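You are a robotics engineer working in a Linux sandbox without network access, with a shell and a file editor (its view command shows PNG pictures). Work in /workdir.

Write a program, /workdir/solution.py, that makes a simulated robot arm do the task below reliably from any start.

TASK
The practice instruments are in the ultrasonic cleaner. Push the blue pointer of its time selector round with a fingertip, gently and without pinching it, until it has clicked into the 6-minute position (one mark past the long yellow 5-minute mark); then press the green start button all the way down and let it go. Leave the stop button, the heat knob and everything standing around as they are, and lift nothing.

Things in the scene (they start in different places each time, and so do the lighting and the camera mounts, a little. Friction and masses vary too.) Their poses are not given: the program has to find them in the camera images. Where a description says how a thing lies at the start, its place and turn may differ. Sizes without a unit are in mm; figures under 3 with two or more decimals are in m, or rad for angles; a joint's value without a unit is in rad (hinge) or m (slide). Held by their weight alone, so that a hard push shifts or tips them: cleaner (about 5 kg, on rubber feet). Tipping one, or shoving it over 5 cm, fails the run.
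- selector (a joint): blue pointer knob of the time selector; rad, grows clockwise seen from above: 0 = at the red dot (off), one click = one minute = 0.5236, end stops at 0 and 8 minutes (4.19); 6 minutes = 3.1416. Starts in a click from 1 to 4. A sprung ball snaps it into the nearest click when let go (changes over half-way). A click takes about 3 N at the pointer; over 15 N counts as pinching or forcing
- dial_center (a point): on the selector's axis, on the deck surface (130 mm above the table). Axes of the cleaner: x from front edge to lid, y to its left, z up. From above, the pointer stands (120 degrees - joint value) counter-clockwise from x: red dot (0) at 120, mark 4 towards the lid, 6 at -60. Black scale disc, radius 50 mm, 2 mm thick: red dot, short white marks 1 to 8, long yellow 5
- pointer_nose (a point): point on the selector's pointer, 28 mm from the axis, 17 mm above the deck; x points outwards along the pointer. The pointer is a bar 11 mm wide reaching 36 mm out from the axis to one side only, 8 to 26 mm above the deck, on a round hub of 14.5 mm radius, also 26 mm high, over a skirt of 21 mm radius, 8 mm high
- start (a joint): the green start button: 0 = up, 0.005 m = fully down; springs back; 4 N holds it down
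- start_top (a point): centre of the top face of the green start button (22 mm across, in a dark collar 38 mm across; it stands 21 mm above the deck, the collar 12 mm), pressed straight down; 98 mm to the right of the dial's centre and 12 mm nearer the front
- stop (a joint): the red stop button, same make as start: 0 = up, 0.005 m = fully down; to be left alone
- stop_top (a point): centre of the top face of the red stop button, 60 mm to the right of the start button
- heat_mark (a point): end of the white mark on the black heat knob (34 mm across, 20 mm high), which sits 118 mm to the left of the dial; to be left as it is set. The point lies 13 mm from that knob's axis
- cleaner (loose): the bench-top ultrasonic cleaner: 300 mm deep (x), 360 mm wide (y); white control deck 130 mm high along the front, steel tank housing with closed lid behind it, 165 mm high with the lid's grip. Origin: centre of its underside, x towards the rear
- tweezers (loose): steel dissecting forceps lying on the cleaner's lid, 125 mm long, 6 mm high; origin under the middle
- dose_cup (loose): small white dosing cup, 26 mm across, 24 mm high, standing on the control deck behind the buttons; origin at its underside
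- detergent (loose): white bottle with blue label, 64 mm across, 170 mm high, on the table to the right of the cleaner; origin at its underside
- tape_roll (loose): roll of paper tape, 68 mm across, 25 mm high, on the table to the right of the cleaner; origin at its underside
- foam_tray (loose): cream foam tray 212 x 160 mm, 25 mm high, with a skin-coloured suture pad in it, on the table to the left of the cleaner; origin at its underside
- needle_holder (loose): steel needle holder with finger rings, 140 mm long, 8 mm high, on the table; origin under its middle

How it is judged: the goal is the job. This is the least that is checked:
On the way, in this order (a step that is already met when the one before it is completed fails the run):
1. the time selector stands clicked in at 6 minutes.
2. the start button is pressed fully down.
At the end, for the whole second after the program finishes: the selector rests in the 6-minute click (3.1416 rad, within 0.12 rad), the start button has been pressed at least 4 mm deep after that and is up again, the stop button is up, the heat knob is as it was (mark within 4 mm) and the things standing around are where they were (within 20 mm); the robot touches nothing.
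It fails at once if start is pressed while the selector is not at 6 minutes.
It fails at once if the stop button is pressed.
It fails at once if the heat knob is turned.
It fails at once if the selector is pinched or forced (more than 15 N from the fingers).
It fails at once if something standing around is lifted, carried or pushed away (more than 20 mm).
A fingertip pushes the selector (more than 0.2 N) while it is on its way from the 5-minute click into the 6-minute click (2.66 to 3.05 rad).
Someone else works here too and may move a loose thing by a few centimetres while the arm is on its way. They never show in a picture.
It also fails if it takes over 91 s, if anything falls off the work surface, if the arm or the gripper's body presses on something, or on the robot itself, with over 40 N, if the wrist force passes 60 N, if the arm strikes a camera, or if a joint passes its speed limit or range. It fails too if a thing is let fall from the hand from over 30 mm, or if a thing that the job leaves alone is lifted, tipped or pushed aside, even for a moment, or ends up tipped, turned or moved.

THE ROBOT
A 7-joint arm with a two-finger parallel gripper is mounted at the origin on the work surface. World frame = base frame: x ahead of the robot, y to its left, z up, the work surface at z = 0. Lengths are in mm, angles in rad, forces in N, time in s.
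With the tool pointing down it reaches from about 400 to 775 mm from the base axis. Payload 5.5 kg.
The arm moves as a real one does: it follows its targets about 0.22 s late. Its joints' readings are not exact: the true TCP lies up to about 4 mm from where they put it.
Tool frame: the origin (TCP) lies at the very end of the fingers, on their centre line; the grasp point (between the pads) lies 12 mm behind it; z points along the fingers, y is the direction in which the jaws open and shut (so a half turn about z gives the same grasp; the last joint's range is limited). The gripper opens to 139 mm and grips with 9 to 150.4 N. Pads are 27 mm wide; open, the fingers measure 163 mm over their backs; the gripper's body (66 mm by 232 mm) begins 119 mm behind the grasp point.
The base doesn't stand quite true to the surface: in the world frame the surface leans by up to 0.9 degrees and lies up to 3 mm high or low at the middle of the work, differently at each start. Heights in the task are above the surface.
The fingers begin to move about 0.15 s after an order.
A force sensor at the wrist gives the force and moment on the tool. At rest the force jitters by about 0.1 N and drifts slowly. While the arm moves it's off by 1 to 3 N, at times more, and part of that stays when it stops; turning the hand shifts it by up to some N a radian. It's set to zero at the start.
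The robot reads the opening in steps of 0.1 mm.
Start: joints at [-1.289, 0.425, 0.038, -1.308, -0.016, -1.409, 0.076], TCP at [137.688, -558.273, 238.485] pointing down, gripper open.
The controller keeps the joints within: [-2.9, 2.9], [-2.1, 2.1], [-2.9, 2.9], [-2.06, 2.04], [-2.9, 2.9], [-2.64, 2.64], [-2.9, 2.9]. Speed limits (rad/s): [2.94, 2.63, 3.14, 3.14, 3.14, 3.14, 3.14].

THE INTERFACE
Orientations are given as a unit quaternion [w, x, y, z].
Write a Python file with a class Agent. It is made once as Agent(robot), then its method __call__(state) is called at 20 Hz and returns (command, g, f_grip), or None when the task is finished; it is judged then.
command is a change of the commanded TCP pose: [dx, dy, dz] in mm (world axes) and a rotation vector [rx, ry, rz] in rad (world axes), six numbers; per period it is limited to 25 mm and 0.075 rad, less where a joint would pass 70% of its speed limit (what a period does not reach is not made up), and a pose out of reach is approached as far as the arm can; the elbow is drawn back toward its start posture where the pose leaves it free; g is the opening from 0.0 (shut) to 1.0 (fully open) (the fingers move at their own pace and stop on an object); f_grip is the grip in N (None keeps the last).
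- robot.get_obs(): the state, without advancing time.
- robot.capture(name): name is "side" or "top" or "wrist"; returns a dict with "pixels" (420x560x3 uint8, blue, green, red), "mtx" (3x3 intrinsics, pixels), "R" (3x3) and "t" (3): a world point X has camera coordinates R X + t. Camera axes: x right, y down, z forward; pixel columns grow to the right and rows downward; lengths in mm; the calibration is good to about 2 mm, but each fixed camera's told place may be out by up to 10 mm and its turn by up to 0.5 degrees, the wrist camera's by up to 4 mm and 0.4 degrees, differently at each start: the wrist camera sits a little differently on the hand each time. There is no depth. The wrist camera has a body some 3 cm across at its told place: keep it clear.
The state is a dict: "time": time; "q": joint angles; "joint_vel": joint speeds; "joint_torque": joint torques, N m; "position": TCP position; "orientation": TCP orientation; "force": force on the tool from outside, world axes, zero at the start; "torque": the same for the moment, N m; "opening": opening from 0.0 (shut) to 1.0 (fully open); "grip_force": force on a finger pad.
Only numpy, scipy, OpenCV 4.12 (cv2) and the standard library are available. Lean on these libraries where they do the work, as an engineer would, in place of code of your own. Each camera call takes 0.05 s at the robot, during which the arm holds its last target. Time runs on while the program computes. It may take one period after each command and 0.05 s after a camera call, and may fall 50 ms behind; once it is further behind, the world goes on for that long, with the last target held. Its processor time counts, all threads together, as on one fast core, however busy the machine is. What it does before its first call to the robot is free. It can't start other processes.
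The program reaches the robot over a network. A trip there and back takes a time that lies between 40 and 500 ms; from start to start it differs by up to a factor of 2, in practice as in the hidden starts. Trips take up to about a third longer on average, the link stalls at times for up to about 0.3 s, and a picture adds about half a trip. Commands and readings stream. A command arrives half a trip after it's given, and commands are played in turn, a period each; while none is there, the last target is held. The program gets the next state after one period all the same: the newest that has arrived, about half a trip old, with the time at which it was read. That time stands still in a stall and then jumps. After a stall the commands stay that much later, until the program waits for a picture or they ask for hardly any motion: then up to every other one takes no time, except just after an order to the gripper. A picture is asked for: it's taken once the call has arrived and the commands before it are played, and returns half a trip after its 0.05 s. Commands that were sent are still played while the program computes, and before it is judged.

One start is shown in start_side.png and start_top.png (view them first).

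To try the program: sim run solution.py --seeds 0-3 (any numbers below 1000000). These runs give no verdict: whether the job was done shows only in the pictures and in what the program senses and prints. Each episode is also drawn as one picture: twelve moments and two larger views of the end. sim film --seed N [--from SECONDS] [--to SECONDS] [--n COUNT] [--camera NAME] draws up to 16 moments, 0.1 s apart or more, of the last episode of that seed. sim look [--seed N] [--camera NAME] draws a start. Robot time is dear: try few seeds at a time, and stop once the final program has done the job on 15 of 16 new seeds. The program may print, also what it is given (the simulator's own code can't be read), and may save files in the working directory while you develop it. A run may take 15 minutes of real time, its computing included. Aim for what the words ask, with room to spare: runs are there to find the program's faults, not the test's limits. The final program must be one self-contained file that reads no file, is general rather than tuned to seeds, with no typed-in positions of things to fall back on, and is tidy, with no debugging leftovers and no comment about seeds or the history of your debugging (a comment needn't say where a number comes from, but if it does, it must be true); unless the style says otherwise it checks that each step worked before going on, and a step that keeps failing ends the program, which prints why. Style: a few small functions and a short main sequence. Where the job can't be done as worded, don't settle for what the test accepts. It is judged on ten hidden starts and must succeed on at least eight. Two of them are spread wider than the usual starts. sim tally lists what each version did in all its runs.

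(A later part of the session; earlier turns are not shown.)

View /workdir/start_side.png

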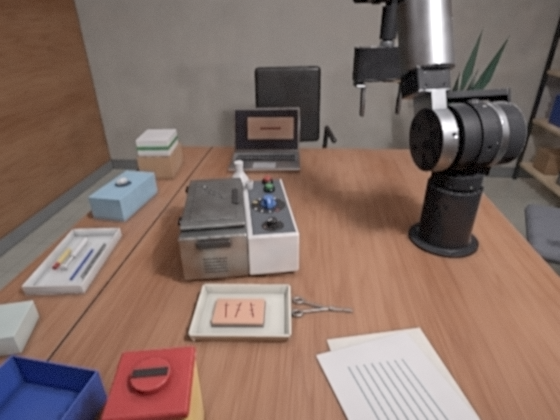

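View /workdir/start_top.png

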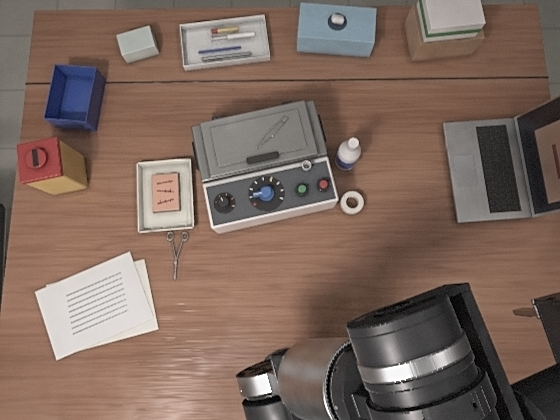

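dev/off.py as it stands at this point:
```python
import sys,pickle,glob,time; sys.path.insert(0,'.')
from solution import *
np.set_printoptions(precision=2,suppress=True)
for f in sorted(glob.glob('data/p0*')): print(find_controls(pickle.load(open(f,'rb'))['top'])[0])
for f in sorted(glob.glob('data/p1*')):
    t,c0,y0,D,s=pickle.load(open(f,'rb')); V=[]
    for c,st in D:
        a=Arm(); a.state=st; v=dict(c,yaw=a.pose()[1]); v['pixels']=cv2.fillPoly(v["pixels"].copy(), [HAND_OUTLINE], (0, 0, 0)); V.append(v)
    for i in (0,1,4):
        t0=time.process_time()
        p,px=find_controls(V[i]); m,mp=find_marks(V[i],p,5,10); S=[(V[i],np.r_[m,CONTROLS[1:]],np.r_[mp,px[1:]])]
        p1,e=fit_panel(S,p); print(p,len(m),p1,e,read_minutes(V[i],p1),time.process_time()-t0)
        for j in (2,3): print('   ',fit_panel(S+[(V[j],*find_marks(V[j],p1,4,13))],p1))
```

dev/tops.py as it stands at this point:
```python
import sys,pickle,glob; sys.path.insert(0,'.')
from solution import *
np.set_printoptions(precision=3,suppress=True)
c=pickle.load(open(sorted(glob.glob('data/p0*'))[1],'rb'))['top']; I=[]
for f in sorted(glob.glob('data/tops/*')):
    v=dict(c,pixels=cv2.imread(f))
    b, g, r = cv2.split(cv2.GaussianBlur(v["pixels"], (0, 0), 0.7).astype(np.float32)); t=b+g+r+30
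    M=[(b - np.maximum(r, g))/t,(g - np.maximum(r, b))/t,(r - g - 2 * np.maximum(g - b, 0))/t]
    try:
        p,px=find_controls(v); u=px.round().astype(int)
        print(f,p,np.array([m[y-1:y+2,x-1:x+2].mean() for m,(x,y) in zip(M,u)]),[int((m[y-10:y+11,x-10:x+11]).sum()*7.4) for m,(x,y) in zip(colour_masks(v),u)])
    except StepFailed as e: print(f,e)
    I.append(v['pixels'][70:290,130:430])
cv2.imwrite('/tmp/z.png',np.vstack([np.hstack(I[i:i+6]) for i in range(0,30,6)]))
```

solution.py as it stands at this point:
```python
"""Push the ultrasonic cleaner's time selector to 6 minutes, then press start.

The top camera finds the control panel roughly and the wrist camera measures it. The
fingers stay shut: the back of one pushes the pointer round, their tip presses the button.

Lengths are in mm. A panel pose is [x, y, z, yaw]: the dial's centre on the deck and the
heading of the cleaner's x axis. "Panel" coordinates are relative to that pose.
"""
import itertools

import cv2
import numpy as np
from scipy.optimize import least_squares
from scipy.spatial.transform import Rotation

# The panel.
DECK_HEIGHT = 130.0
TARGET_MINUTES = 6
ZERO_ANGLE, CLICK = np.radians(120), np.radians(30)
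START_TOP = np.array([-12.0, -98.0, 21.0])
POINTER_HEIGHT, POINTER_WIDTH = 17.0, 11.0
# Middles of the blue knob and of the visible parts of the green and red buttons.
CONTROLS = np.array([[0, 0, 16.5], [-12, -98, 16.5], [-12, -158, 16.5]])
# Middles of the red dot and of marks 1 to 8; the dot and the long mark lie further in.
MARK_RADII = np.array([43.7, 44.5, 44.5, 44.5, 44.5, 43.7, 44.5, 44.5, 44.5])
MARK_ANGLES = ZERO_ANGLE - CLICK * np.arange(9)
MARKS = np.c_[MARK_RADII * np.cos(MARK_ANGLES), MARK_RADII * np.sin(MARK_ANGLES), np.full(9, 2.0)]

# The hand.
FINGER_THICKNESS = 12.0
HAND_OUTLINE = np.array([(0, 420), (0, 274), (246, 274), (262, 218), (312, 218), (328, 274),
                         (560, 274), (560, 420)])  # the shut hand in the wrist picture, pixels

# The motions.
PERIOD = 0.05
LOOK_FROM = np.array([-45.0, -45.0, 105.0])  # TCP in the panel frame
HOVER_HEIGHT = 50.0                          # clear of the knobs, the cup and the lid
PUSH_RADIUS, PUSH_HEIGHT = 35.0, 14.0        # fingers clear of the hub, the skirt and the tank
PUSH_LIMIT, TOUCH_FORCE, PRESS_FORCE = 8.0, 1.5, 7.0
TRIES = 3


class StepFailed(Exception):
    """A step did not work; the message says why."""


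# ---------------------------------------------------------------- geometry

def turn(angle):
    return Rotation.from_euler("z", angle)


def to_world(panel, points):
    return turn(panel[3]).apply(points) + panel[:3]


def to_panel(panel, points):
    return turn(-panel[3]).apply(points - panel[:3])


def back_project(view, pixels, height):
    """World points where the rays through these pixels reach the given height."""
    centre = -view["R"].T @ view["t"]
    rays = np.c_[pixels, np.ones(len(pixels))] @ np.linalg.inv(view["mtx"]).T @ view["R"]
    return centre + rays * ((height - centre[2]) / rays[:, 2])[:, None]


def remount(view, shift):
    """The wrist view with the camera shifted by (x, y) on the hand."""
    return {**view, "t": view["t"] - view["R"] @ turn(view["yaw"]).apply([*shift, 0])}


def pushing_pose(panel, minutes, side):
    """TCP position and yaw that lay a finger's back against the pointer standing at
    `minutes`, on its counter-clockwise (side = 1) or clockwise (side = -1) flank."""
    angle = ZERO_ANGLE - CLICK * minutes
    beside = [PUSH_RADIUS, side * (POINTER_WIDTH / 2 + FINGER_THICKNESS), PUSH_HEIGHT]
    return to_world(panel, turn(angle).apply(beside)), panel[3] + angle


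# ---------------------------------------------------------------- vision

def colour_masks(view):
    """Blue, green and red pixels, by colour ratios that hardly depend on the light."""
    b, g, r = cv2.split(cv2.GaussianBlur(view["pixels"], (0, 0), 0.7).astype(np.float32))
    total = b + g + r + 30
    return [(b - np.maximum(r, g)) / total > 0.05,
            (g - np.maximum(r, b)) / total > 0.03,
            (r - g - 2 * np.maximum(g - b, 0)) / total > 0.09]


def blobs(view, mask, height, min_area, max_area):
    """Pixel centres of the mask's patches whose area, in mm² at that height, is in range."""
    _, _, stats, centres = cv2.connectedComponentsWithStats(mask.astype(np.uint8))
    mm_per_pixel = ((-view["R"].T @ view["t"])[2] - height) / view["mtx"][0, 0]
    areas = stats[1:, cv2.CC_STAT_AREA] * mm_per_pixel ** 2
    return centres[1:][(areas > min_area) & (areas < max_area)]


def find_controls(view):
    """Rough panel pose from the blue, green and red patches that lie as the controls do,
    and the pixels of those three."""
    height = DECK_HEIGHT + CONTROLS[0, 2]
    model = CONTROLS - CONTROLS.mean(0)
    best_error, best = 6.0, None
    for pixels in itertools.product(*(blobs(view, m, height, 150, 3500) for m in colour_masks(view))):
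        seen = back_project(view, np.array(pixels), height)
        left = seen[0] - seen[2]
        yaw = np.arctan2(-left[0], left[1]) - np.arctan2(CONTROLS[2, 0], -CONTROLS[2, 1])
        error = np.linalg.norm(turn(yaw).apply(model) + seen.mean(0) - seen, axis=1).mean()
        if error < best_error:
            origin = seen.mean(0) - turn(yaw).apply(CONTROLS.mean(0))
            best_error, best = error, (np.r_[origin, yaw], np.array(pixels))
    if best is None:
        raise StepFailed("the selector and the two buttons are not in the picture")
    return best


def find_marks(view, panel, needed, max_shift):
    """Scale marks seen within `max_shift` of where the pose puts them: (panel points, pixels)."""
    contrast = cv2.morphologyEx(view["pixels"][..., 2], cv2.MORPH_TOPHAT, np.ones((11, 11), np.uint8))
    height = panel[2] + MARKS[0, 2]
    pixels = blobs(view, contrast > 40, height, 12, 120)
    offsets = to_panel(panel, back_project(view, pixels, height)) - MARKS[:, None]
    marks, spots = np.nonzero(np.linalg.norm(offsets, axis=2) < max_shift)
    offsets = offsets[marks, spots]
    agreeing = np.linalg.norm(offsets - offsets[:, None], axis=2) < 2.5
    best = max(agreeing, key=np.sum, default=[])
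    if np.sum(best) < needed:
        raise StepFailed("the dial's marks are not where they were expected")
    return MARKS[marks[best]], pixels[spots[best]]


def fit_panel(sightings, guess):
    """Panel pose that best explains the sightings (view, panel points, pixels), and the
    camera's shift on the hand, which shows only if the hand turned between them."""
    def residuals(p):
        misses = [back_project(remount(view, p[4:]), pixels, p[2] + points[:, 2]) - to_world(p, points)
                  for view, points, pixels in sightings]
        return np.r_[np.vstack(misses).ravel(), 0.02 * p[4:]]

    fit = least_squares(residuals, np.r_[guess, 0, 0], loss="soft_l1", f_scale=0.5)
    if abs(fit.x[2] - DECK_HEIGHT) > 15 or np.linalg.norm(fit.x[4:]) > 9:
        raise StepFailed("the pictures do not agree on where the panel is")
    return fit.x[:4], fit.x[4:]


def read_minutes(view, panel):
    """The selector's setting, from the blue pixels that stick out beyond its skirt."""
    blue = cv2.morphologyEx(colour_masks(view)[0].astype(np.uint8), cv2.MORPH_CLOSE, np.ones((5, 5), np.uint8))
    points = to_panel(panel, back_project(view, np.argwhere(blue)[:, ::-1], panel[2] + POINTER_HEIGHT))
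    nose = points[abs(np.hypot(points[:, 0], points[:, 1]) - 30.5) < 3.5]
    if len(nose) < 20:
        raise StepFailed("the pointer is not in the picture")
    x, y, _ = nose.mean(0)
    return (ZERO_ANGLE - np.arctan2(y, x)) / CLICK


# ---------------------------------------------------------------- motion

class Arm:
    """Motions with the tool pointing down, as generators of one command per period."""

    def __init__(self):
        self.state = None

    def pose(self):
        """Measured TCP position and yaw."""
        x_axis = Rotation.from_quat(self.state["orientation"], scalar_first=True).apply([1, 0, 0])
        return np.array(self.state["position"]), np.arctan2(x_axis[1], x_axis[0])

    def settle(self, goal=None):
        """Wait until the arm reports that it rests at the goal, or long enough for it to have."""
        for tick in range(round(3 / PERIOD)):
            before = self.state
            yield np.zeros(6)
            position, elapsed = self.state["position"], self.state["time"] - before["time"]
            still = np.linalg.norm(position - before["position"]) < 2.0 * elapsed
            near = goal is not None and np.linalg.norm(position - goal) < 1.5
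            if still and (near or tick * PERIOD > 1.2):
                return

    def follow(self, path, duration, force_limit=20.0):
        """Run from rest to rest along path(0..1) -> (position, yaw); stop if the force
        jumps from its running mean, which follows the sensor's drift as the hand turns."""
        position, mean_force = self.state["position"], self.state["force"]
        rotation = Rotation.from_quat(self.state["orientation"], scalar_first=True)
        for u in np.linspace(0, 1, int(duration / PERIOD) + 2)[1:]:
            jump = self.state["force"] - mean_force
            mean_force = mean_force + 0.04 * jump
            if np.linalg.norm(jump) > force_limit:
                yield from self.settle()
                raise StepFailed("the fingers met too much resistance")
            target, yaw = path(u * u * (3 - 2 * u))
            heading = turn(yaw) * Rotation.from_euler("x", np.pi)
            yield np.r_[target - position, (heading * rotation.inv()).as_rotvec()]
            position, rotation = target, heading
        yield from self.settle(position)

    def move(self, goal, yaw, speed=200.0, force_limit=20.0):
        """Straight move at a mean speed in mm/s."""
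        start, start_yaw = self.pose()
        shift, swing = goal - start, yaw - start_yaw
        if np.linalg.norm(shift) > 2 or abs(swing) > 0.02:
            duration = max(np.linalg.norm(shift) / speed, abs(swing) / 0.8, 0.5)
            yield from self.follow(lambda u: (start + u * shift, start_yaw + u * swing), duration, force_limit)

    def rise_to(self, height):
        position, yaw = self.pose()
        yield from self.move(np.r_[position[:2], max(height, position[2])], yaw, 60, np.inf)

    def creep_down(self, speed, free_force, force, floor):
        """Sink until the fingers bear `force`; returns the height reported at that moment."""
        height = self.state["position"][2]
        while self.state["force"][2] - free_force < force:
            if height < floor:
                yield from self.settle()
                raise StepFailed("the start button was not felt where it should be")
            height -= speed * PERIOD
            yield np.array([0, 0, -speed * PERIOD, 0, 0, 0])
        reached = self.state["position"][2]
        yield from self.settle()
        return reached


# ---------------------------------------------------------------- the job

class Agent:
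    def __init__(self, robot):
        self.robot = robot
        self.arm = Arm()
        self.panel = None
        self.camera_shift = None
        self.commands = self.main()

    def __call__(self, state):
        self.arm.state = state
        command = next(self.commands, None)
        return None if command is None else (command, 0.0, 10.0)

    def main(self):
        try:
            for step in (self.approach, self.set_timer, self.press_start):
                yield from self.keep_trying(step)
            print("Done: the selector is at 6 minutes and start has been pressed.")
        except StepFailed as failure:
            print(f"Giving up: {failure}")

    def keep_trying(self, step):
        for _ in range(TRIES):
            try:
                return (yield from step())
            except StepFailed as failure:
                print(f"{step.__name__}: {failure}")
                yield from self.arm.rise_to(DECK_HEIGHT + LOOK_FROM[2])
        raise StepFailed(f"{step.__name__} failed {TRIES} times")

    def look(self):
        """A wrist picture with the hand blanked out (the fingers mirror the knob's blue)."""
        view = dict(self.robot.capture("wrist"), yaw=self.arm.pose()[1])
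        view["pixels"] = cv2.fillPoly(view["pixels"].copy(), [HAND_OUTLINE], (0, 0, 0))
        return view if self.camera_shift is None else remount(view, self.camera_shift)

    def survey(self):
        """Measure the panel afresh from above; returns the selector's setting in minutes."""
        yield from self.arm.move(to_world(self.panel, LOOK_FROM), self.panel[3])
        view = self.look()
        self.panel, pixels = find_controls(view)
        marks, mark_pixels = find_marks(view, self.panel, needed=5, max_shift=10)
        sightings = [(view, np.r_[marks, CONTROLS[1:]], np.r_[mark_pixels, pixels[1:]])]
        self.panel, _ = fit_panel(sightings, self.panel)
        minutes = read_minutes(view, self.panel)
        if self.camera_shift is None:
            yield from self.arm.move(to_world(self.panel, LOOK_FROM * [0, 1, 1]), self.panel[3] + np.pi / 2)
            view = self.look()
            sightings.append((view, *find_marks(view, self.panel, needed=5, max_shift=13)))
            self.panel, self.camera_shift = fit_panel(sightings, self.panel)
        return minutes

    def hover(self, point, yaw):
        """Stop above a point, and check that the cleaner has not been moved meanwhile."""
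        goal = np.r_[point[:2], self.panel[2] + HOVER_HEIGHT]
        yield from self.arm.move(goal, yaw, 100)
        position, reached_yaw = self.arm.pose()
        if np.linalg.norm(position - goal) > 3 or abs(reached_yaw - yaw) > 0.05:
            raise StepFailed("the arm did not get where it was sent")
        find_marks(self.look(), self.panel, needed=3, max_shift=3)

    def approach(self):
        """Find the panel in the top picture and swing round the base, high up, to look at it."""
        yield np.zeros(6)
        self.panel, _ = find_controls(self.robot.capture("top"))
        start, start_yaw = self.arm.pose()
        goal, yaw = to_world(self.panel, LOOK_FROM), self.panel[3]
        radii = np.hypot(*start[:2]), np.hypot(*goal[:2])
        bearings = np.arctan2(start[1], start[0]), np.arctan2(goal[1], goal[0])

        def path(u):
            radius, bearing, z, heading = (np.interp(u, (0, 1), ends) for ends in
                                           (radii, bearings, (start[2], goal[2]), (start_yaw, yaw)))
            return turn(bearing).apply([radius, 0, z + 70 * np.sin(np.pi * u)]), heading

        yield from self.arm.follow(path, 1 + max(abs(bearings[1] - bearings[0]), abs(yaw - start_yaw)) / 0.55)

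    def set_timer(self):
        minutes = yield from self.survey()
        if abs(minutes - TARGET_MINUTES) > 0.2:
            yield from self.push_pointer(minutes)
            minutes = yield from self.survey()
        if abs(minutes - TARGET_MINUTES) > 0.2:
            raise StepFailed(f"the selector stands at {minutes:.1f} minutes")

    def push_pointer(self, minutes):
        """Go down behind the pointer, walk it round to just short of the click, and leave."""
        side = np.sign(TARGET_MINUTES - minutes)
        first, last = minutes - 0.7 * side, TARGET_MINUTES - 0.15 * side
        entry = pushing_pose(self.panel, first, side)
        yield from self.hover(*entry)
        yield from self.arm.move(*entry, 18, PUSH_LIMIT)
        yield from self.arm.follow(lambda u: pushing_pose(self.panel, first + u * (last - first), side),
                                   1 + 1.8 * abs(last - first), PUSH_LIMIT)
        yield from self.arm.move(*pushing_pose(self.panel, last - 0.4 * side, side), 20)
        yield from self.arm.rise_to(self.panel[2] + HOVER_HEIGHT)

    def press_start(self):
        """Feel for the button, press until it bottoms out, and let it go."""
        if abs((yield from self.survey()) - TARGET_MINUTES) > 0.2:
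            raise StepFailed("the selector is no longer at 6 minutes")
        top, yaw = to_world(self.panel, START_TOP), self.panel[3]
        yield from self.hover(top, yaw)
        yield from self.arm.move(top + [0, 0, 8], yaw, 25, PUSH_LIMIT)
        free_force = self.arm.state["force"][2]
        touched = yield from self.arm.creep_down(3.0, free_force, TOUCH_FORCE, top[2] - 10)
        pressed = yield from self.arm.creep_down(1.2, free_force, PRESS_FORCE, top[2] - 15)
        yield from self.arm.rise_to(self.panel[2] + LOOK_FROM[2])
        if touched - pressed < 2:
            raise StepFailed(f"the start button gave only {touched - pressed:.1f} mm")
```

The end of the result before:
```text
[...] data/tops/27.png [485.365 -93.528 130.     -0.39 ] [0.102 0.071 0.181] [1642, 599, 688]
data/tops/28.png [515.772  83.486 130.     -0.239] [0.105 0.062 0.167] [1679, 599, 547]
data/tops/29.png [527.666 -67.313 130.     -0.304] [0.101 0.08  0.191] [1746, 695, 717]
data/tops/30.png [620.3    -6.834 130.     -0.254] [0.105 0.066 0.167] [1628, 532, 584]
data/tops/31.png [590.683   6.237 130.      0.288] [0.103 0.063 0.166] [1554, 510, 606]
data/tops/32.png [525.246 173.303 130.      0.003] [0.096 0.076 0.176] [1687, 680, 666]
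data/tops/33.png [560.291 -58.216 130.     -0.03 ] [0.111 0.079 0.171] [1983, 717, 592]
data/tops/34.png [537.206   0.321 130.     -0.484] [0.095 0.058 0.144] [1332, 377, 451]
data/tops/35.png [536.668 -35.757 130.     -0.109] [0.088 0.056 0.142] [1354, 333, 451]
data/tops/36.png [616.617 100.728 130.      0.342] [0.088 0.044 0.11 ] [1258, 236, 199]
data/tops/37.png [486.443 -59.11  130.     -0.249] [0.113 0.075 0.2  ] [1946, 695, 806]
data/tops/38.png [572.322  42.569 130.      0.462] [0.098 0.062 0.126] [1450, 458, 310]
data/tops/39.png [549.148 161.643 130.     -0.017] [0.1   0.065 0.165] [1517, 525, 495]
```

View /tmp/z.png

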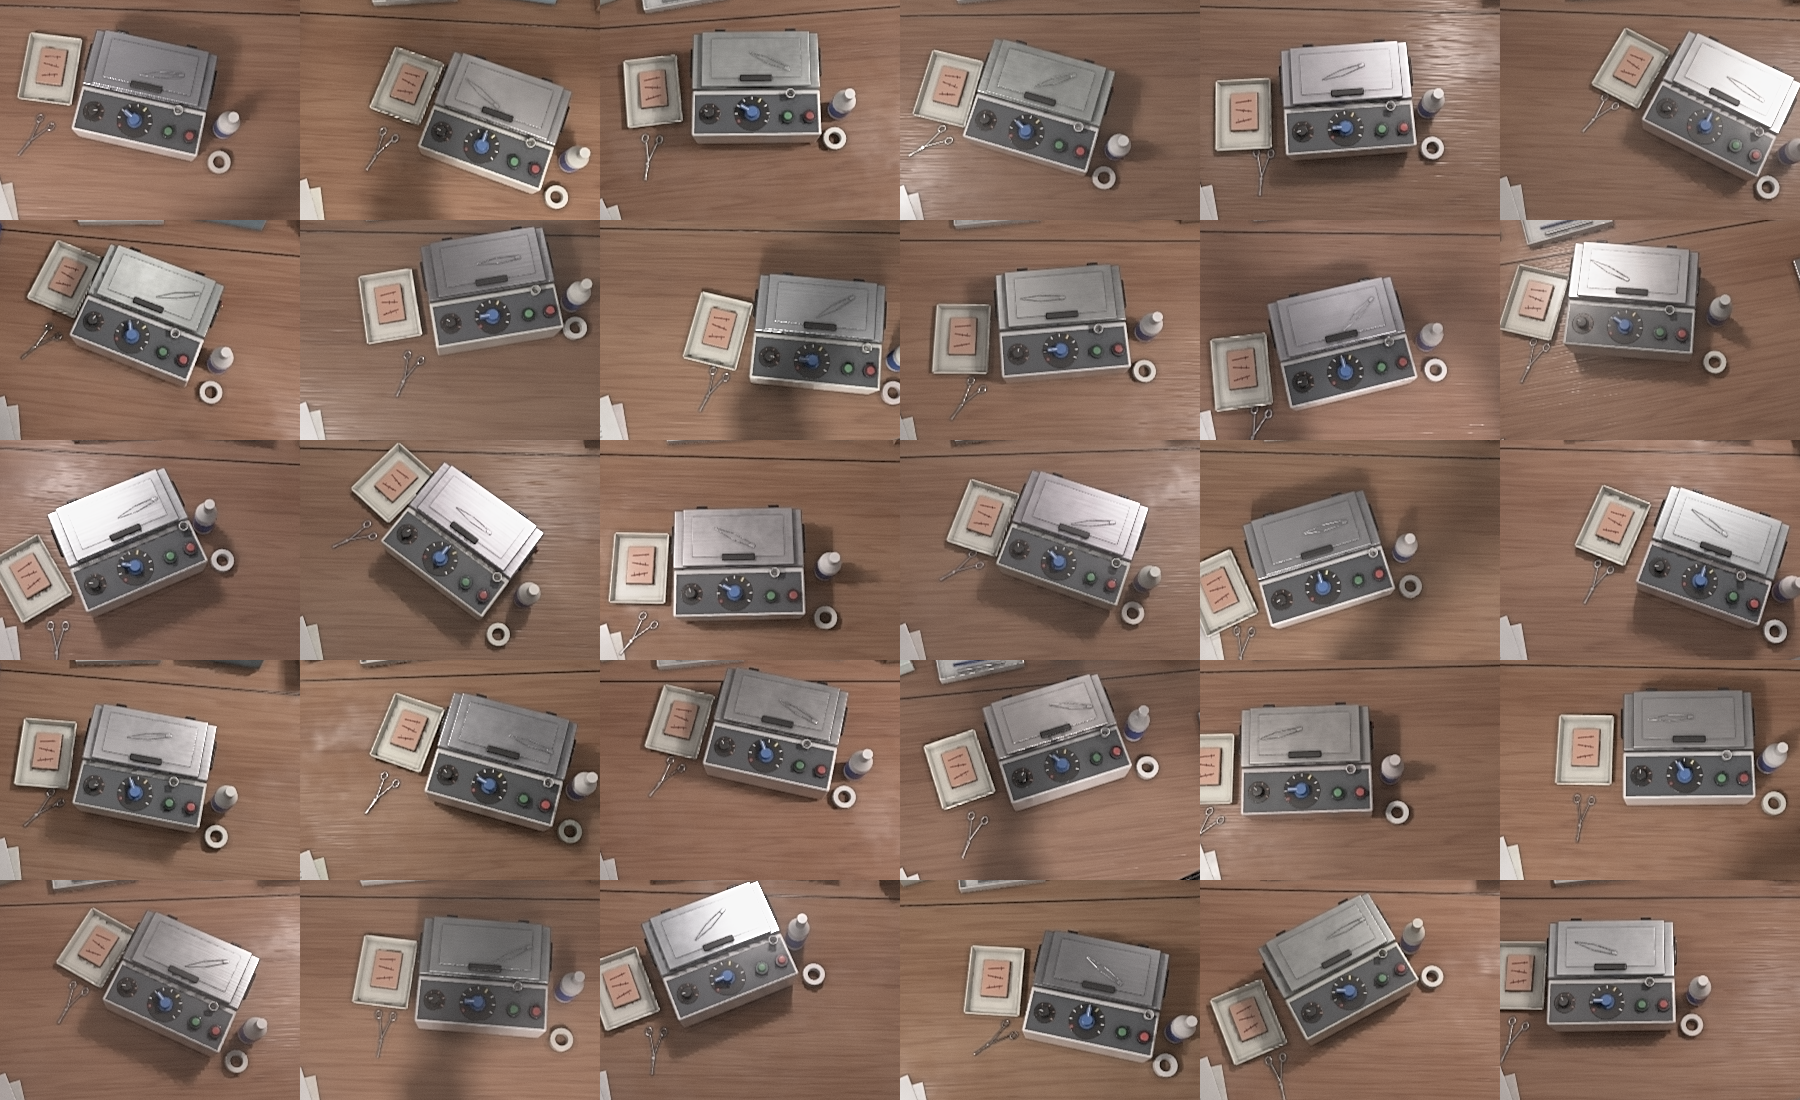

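```bash
cd /workdir; python3 - <<'E'
import cv2,numpy as np
R=[]
for n,(x,y) in ((15,(340,195)),(36,(265,165)),(21,(265,175))):
    im=cv2.imread('data/tops/%d.png'%n)
    b, g, r = cv2.split(cv2.GaussianBlur(im, (0, 0), 0.7).astype(np.float32)); t=b+g+r+30
    M=[(b - np.maximum(r, g))/t/.05,(g - np.maximum(r, b))/t/.03,(r - g - 2 * np.maximum(g - b, 0))/t/.09]
    sl=np.s_[y-50:y+60,x-70:x+80]
    print([m[sl].max() for m in M])
    R.append(np.hstack([im[sl],(np.dstack(M)[sl].clip(0,1)*255).astype(np.uint8)]))
cv2.imwrite('/tmp/z.png',cv2.resize(np.vstack(R),None,fx=4,fy=4,interpolation=cv2.INTER_NEAREST))
E
```

View /tmp/z.png

```text
[np.float32(1.8775511), np.float32(1.6708437), np.float32(1.2286325)]
[np.float32(2.118644), np.float32(1.5695068), np.float32(1.2896825)]
[np.float32(1.8115942), np.float32(2.017291), np.float32(1.7647059)]
```

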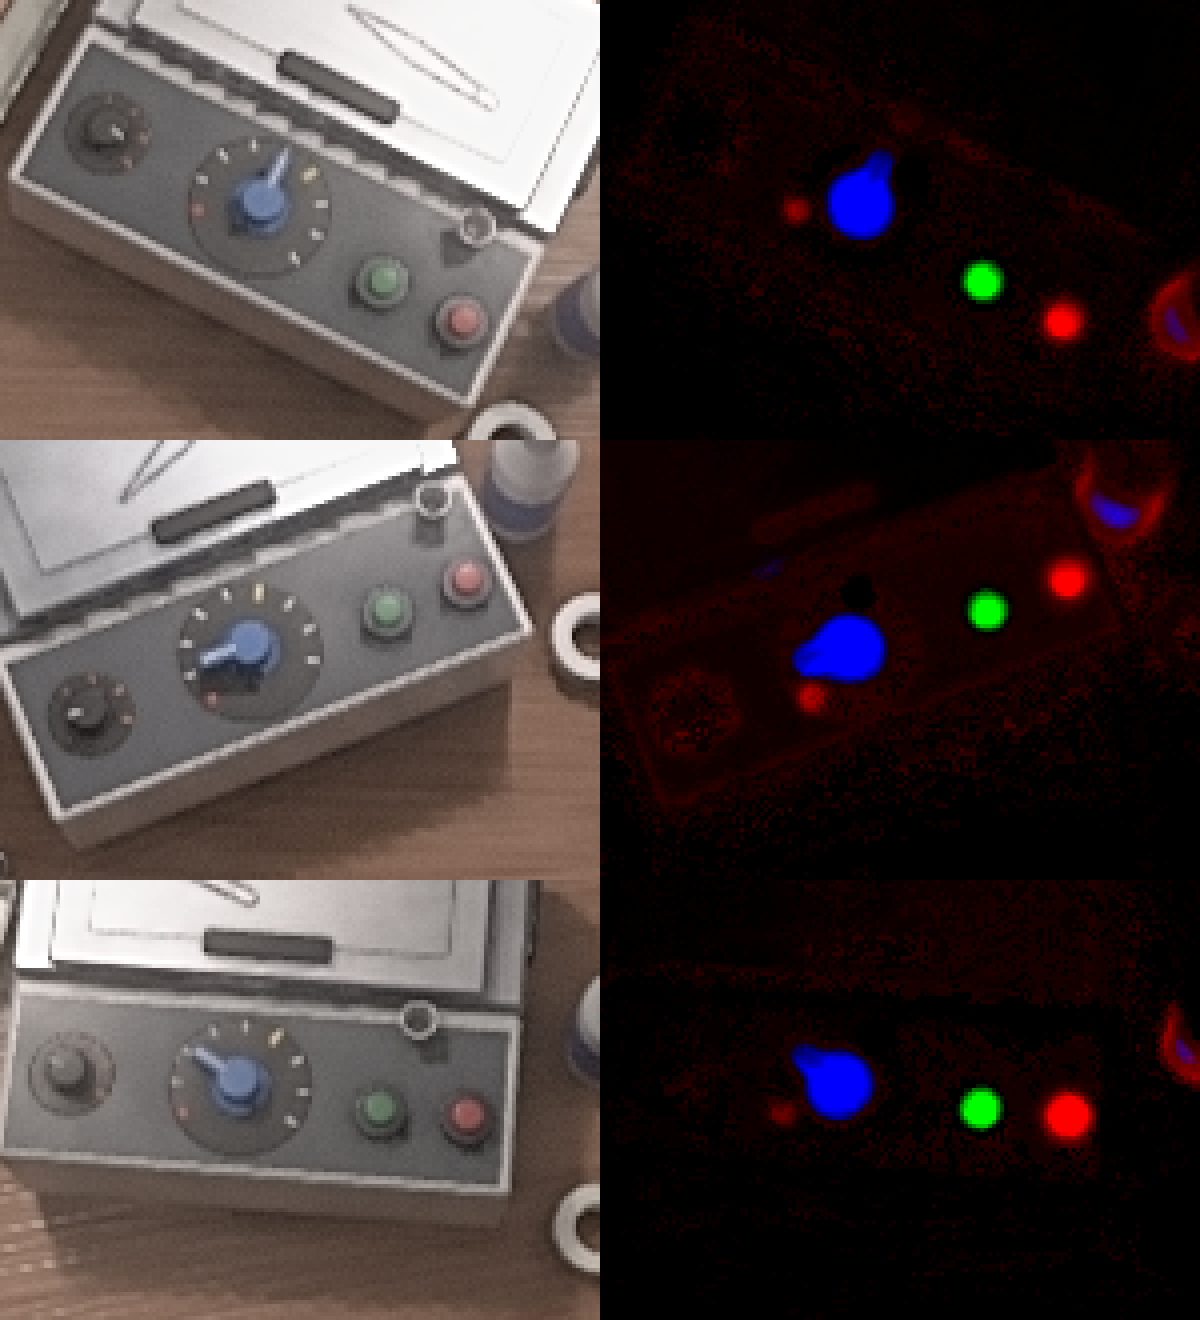

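```bash
cd /workdir; python3 - <<'E'
s=open('solution.py').read()
def rep(a,b):
    global s
    assert s.count(a)==1,a
    s=s.replace(a,b)
a=s.index('def colour_masks'); b=s.index('def blobs')
s=s[:a]+'''def colour_maps(view):
    """How blue, green and red each pixel is; the controls score above 1 unless in glare."""
    b, g, r = cv2.split(cv2.GaussianBlur(view["pixels"], (0, 0), 0.7).astype(np.float32))
    total = b + g + r + 30
    return [(b - np.maximum(r, g)) / total / 0.05,
            (g - np.maximum(r, b)) / total / 0.03,
            (r - g - 2 * np.maximum(g - b, 0)) / total / 0.09]


'''+s[b:]
a=s.index('def find_controls'); b=s.index('def find_marks')
s=s[:a]+'''def lay_controls(seen):
    """Panel pose that lays the three controls on these world points, and the mean miss."""
    left, model_left = seen[0] - seen[2], CONTROLS[0] - CONTROLS[2]
    yaw = np.arctan2(model_left[0], model_left[1]) - np.arctan2(left[0], left[1])
    origins = seen - turn(yaw).apply(CONTROLS)
    return np.r_[origins.mean(0), yaw], np.linalg.norm(origins - origins.mean(0), axis=1).mean()


def find_controls(view):
    """Rough panel pose from a blue, a green and a red patch that lie as the controls do,
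    and the pixels of those three. Fainter colours are tried if need be."""
    height, maps = DECK_HEIGHT + CONTROLS[0, 2], colour_maps(view)
    for level in (1.0, 0.65, 0.4):
        triples = itertools.product(*(blobs(view, m > level, height, 150, 3500) for m in maps))
        fits = [(*lay_controls(back_project(view, t, height)), t) for t in map(np.array, triples)]
        panel, miss, pixels = min(fits, key=lambda fit: fit[1], default=(None, np.inf, None))
        if miss < 6:
            return panel, pixels
    raise StepFailed("the selector and the two buttons are not in the picture")


'''+s[b:]
rep('''    blue = cv2.morphologyEx(colour_masks(view)[0].astype(np.uint8), cv2.MORPH_CLOSE, np.ones((5, 5), np.uint8))
''','''    blue = cv2.morphologyEx(colour_maps(view)[0], cv2.MORPH_CLOSE, np.ones((5, 5), np.uint8)) > 0.9
''')
open('solution.py','w').write(s)
E
sed -i 's/zip(colour_masks(v),u)/zip([k>1 for k in colour_maps(v)],u)/' dev/tops.py; python3 dev/tops.py | cut -c1-70 | head -8; python3 dev/off.py | grep -v '^  ' ; python3 - <<'E'
import sys,pickle,glob; sys.path.insert(0,'/workdir')
from solution import *
c=pickle.load(open(sorted(glob.glob('/workdir/data/p0*'))[1],'rb'))['wrist']; c['pixels']=c['pixels']*0
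p=np.array([100,-500,130,0.])
for f in (lambda:find_controls(c),lambda:find_marks(c,p,3,3),lambda:read_minutes(c,p)):
    try: f()
    except StepFailed as e: print('ok:',e)
E
cat solution.py dev/tail.py > dev/logged.py; for s in 15 23 36 11; do sim run dev/logged.py --seeds $s & done; wait
```

```text
data/tops/10.png [550.984  83.924 130.     -0.253] [0.103 0.066 0.16 ]
data/tops/11.png [473.658 -41.968 130.     -0.385] [0.101 0.078 0.165]
data/tops/12.png [569.624  34.585 130.     -0.024] [0.107 0.075 0.157]
data/tops/13.png [519.701 107.859 130.     -0.324] [0.099 0.066 0.174]
data/tops/14.png [526.229  53.353 130.      0.036] [0.097 0.069 0.154]
data/tops/15.png [ 526.579 -110.605  130.      -0.523] [0.082 0.048 0.
data/tops/16.png [564.841  90.768 130.     -0.426] [0.106 0.066 0.172]
data/tops/17.png [611.566 -81.84  130.      0.145] [0.102 0.076 0.175]
[545.38  96.75 130.     0.04]
[605.38   2.77 130.     0.15]
[531.29 177.31 130.    -0.03]
[473.27 202.94 130.     0.44]
[473.5  212.44 130.     0.43] 8 [473.56 212.39 132.35   0.43] [ 0. -0.] 0.9652564011668379 0.05712899399999993
[474.18 212.02 130.     0.42] 8 [473.96 211.89 132.57   0.43] [0. 0.] 0.9646647560924271 0.06211047400000003
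[474.78 212.31 130.     0.42] 9 [474.24 211.55 131.7    0.43] [0. 0.] 0.9442399511915341 0.050229254
[533.76  95.73 130.     0.03] 8 [533.3   95.32 131.53   0.04] [0. 0.] 0.9776698546639482 0.04149144800000015
[534.23  95.31 130.     0.03] 9 [533.41  95.13 132.25   0.04] [-0. -0.] 1.0018641406845787 0.048685473000000146
[536.92  95.77 130.     0.01] 9 [533.2   94.82 130.82   0.04] [0. 0.] 0.9751165906064871 0.06469027000000005
ok: the selector and the two buttons are not in the picture
ok: the dial's marks are not where they were expected
ok: the pointer is not in the picture
seed 11: ran (40.15 s)
  peaks (forces smoothed over 0.04 s; joint_speed as a share of its limit): {'wrist_N': 15.74, 'joint_speed': 0.39}
  printed:
    fit [11] [482.59 -41.74 127.79  -0.28] [ 0. -0.]
    minutes 3.971
    fit [11, 8] [488.52 -41.13 127.15  -0.28] [5.53 2.16]
    hover 3 [-0.49 -1.1  -0.  ]
    fit [11] [488.4  -41.37 127.55  -0.28] [0. 0.]
    minutes 5.992
    fit [11] [488.48 -41.25 127.6   -0.28] [0. 0.]
    minutes 6.001
    hover 9 [-0.25 -0.02  0.  ]
    creep t=32.3 z=149.92 then z=148.46 f=2.2
    creep t=36.5 z=145.68 then z=145.45 f=15.3
    Done: the selector is at 6 minutes and start has been pressed.
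    log 475_-42 top [475.14 -42.28 130.    -0.28] qmax [1.29 0.45 0.25 1.77 0.09 1.51 1.37]
seed 15: ran (41.78 s)
  peaks (forces smoothed over 0.04 s; joint_speed as a share of its limit): {'wrist_N': 12.91, 'joint_speed': 0.38}
  printed:
    fit [11] [ 528.54 -100.17  131.3    -0.43] [ 0. -0.]
    minutes 3.985
    fit [11, 9] [ 529.3  -105.22  130.42   -0.43] [ 2.92 -4.31]
    hover 4 [ 0.55 -0.83  0.  ]
    fit [11] [ 529.43 -105.33  131.17   -0.43] [-0.  0.]
    minutes 6.035
    fit [11] [ 529.45 -105.28  131.28   -0.43] [ 0. -0.]
    minutes 6.041
    hover 9 [-0.08 -0.34 -0.  ]
    creep t=33.8 z=147.39 then z=146.16 f=2.5
    creep t=38.1 z=143.14 then z=142.97 f=12.9
    Done: the selector is at 6 minutes and start has been pressed.
    log 526_-100 top [ 526.94 -100.97  130.     -0.45] qmax [1.29 0.53 0.25 1.64 0.07 1.53 1.3 ]
seed 11 drawn, picture: /workdir/pics/film_9_11.png
1 run
seed 23: ran (42.78 s)
  peaks (forces smoothed over 0.04 s; joint_speed as a share of its limit): {'wrist_N': 14.63, 'joint_speed': 0.38}
  printed:
    fit [10] [536.76  66.7  138.49  -0.62] [-0. -0.]
    minutes 3.953
    fit [10, 9] [540.45  65.18 137.9   -0.62] [3.9  0.93]
    hover 4 [ 0.51 -0.6  -0.  ]
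    fit [11] [540.49  65.18 138.24  -0.62] [-0.  0.]
    minutes 6.019
    fit [11] [540.51  65.21 138.41  -0.62] [0. 0.]
    minutes 6.018
    hover 9 [0.32 0.14 0.  ]
    creep t=34.5 z=155.38 then z=154.15 f=2.4
    creep t=39.0 z=150.87 then z=150.68 f=14.2
    Done: the selector is at 6 minutes and start has been pressed.
    log 538_54 top [538.87  54.33 130.    -0.65] qmax [1.29 0.51 0.27 1.73 0.07 1.53 1.66]
seed 15 drawn, picture: /workdir/pics/film_12_15.png
1 run
seed 23 drawn, picture: /workdir/pics/film_10_23.png
1 run
seed 36: ran (48.03 s)
  peaks (forces smoothed over 0.04 s; joint_speed as a share of its limit): {'wrist_N': 12.71, 'joint_speed': 0.38}
  printed:
    fit [11] [612.93  78.81 132.07   0.42] [ 0. -0.]
    minutes 0.948
    fit [11, 9] [612.72  79.91 130.92   0.42] [0.26 0.98]
    hover 4 [ 0.78 -0.46 -0.  ]
    fit [11] [612.9   79.79 131.58   0.42] [ 0. -0.]
    minutes 6.008
    fit [11] [612.94  79.79 131.69   0.42] [ 0. -0.]
    minutes 6.006
    hover 9 [-0.98 -0.34 -0.  ]
    creep t=40.4 z=152.77 then z=151.21 f=2.7
    creep t=44.2 z=148.84 then z=148.74 f=12.6
    Done: the selector is at 6 minutes and start has been pressed.
    log 608_75 top [608.29  75.18 130.     0.4 ] qmax [1.29 0.69 0.4  1.47 0.18 1.58 2.13]
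seed 36 drawn, picture: /workdir/pics/film_11_36.png
1 run
```

```bash
cd /workdir; python3 - <<'E'
import sys,pickle,glob; sys.path.insert(0,'/workdir')
from solution import *
I=[]
for f in sorted(glob.glob('data/r_*')):
    L=pickle.load(open(f,'rb')); c=L['img'][3][2]; im=c['pixels'].copy(); m=cv2.fillPoly(im.copy(),[HAND_OUTLINE],(0,0,0))
    con=cv2.morphologyEx(m[..., 2], cv2.MORPH_TOPHAT, np.ones((11, 11), np.uint8))
    o=cv2.resize(im,None,fx=3,fy=3,interpolation=cv2.INTER_CUBIC)
    for p in blobs(c,con>40,132,12,120): cv2.circle(o,(p*3+1).astype(int),14,(0,255,0))
    cv2.polylines(o,[HAND_OUTLINE*3],True,(0,255,255)); I.append(o[450:900,600:1200])
cv2.imwrite('/tmp/z.png',np.vstack([np.hstack(I[:3]),np.hstack(I[3:6])]))
E
```

View /tmp/z.png

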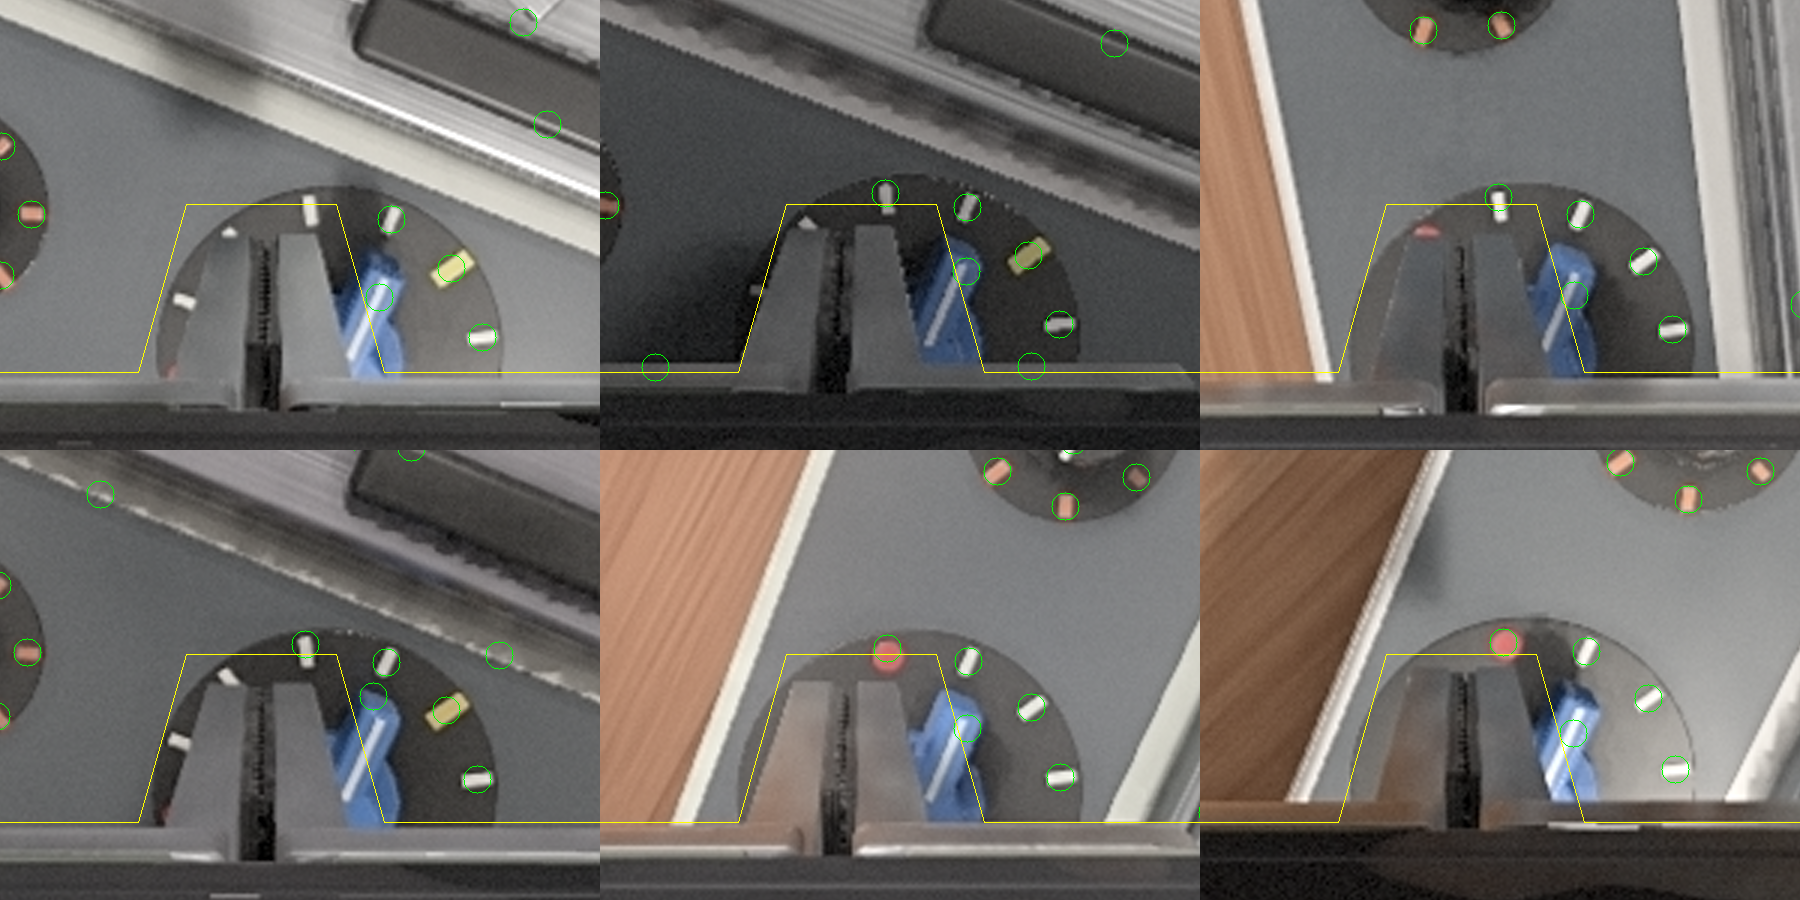

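```bash
cd /workdir; python3 - <<'E'
s=open('solution.py').read()
def rep(a,b):
    global s
    assert s.count(a)==1,a
    s=s.replace(a,b)
rep("HOVER_HEIGHT = 50.0                          # clear of the knobs, the cup and the lid","HOVER_HEIGHT = 80.0                          # clear of everything, with the marks in view")
rep("35.0, 14.0 ","35.0, 15.0 ")
rep("(*entry, 18, PUSH_LIMIT)","(*entry, 20, PUSH_LIMIT)")
open('solution.py','w').write(s)
E
cat solution.py dev/tail.py > dev/logged.py
cat dev/logged.py - > dev/faultA.py <<'E'
_A2=Agent
class Agent(_A2):
    n=0
    def approach(s):
        yield from super().approach(); s.panel=s.panel+[35,-30,0,.1]
    def push_pointer(s,m):
        s.n+=1
        if s.n==1: s.panel=s.panel+[-15,18,0,0]
        yield from super().push_pointer(m)
E
cat dev/logged.py - > dev/faultB.py <<'E'
_A2=Agent
class Agent(_A2):
    n=0
    def push_pointer(s,m):
        global TARGET_MINUTES
        s.n+=1
        if s.n==1: TARGET_MINUTES=7
        yield from super().push_pointer(m)
        TARGET_MINUTES=6
E
sim run dev/faultA.py --seeds 18 > /tmp/a & sim run dev/faultB.py --seeds 38 >/tmp/b; wait; cat /tmp/a /tmp/b
```

```text
seed 18: ran (59.95 s)
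  peaks (forces smoothed over 0.04 s; joint_speed as a share of its limit): {'wrist_N': 13.63, 'joint_speed': 0.38}
  printed:
    fit [8] [ 471.97 -127.99  136.52   -0.07] [-0. -0.]
    minutes 1.002
    fit [8, 8] [ 476.37 -126.79  135.91   -0.07] [4.49 0.93]
    set_timer: the dial's marks are not where they were expected
    fit [10] [ 477.03 -126.46  136.07   -0.07] [0. 0.]
    minutes 0.986
    hover 4 [-0.29 -0.75  0.  ]
    fit [11] [ 476.89 -126.42  136.12   -0.07] [-0. -0.]
    minutes 6.010
    fit [11] [ 476.91 -126.47  136.23   -0.07] [ 0. -0.]
    minutes 6.009
    hover 9 [-0.46 -0.05 -0.  ]
    creep t=51.8 z=153.47 then z=152.03 f=2.3
    creep t=56.2 z=148.96 then z=148.76 f=13.5
    Done: the selector is at 6 minutes and start has been pressed.
    log 474_-121 top [ 474.54 -121.59  130.     -0.07] qmax [1.29 0.46 0.24 1.77 0.11 1.52 2.03]
seed 18 drawn, picture: /workdir/pics/film_14_18.png
1 run
seed 38: ran (71.53 s)
  peaks (forces smoothed over 0.04 s; joint_speed as a share of its limit): {'wrist_N': 13.85, 'joint_speed': 0.38}
  printed:
    fit [11] [551.9   50.97 134.17   0.52] [ 0. -0.]
    minutes 1.960
    fit [11, 9] [554.93  53.67 133.12   0.53] [4.07 0.7 ]
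    hover 5 [ 0.21 -0.48  0.  ]
    fit [11] [555.14  53.68 134.23   0.53] [ 0. -0.]
    minutes 7.041
    set_timer: the selector stands at 7.0 minutes
    fit [11] [555.19  53.67 134.38   0.53] [-0.  0.]
    minutes 7.045
    hover 5 [0.14 0.38 0.  ]
    fit [11] [555.11  53.64 133.82   0.53] [-0.  0.]
    minutes 5.989
    fit [11] [555.16  53.66 133.96   0.52] [ 0. -0.]
    minutes 5.984
    hover 9 [-0.44  0.04  0.  ]
    creep t=64.3 z=153.48 then z=151.88 f=2.6
    creep t=67.7 z=150.11 then z=149.93 f=13.4
    Done: the selector is at 6 minutes and start has been pressed.
    log 558_59 top [558.33  59.31 130.     0.53] qmax [1.29 0.58 0.35 1.59 0.11 1.56 1.93]
seed 38 drawn, picture: /workdir/pics/film_13_38.png
1 run
```

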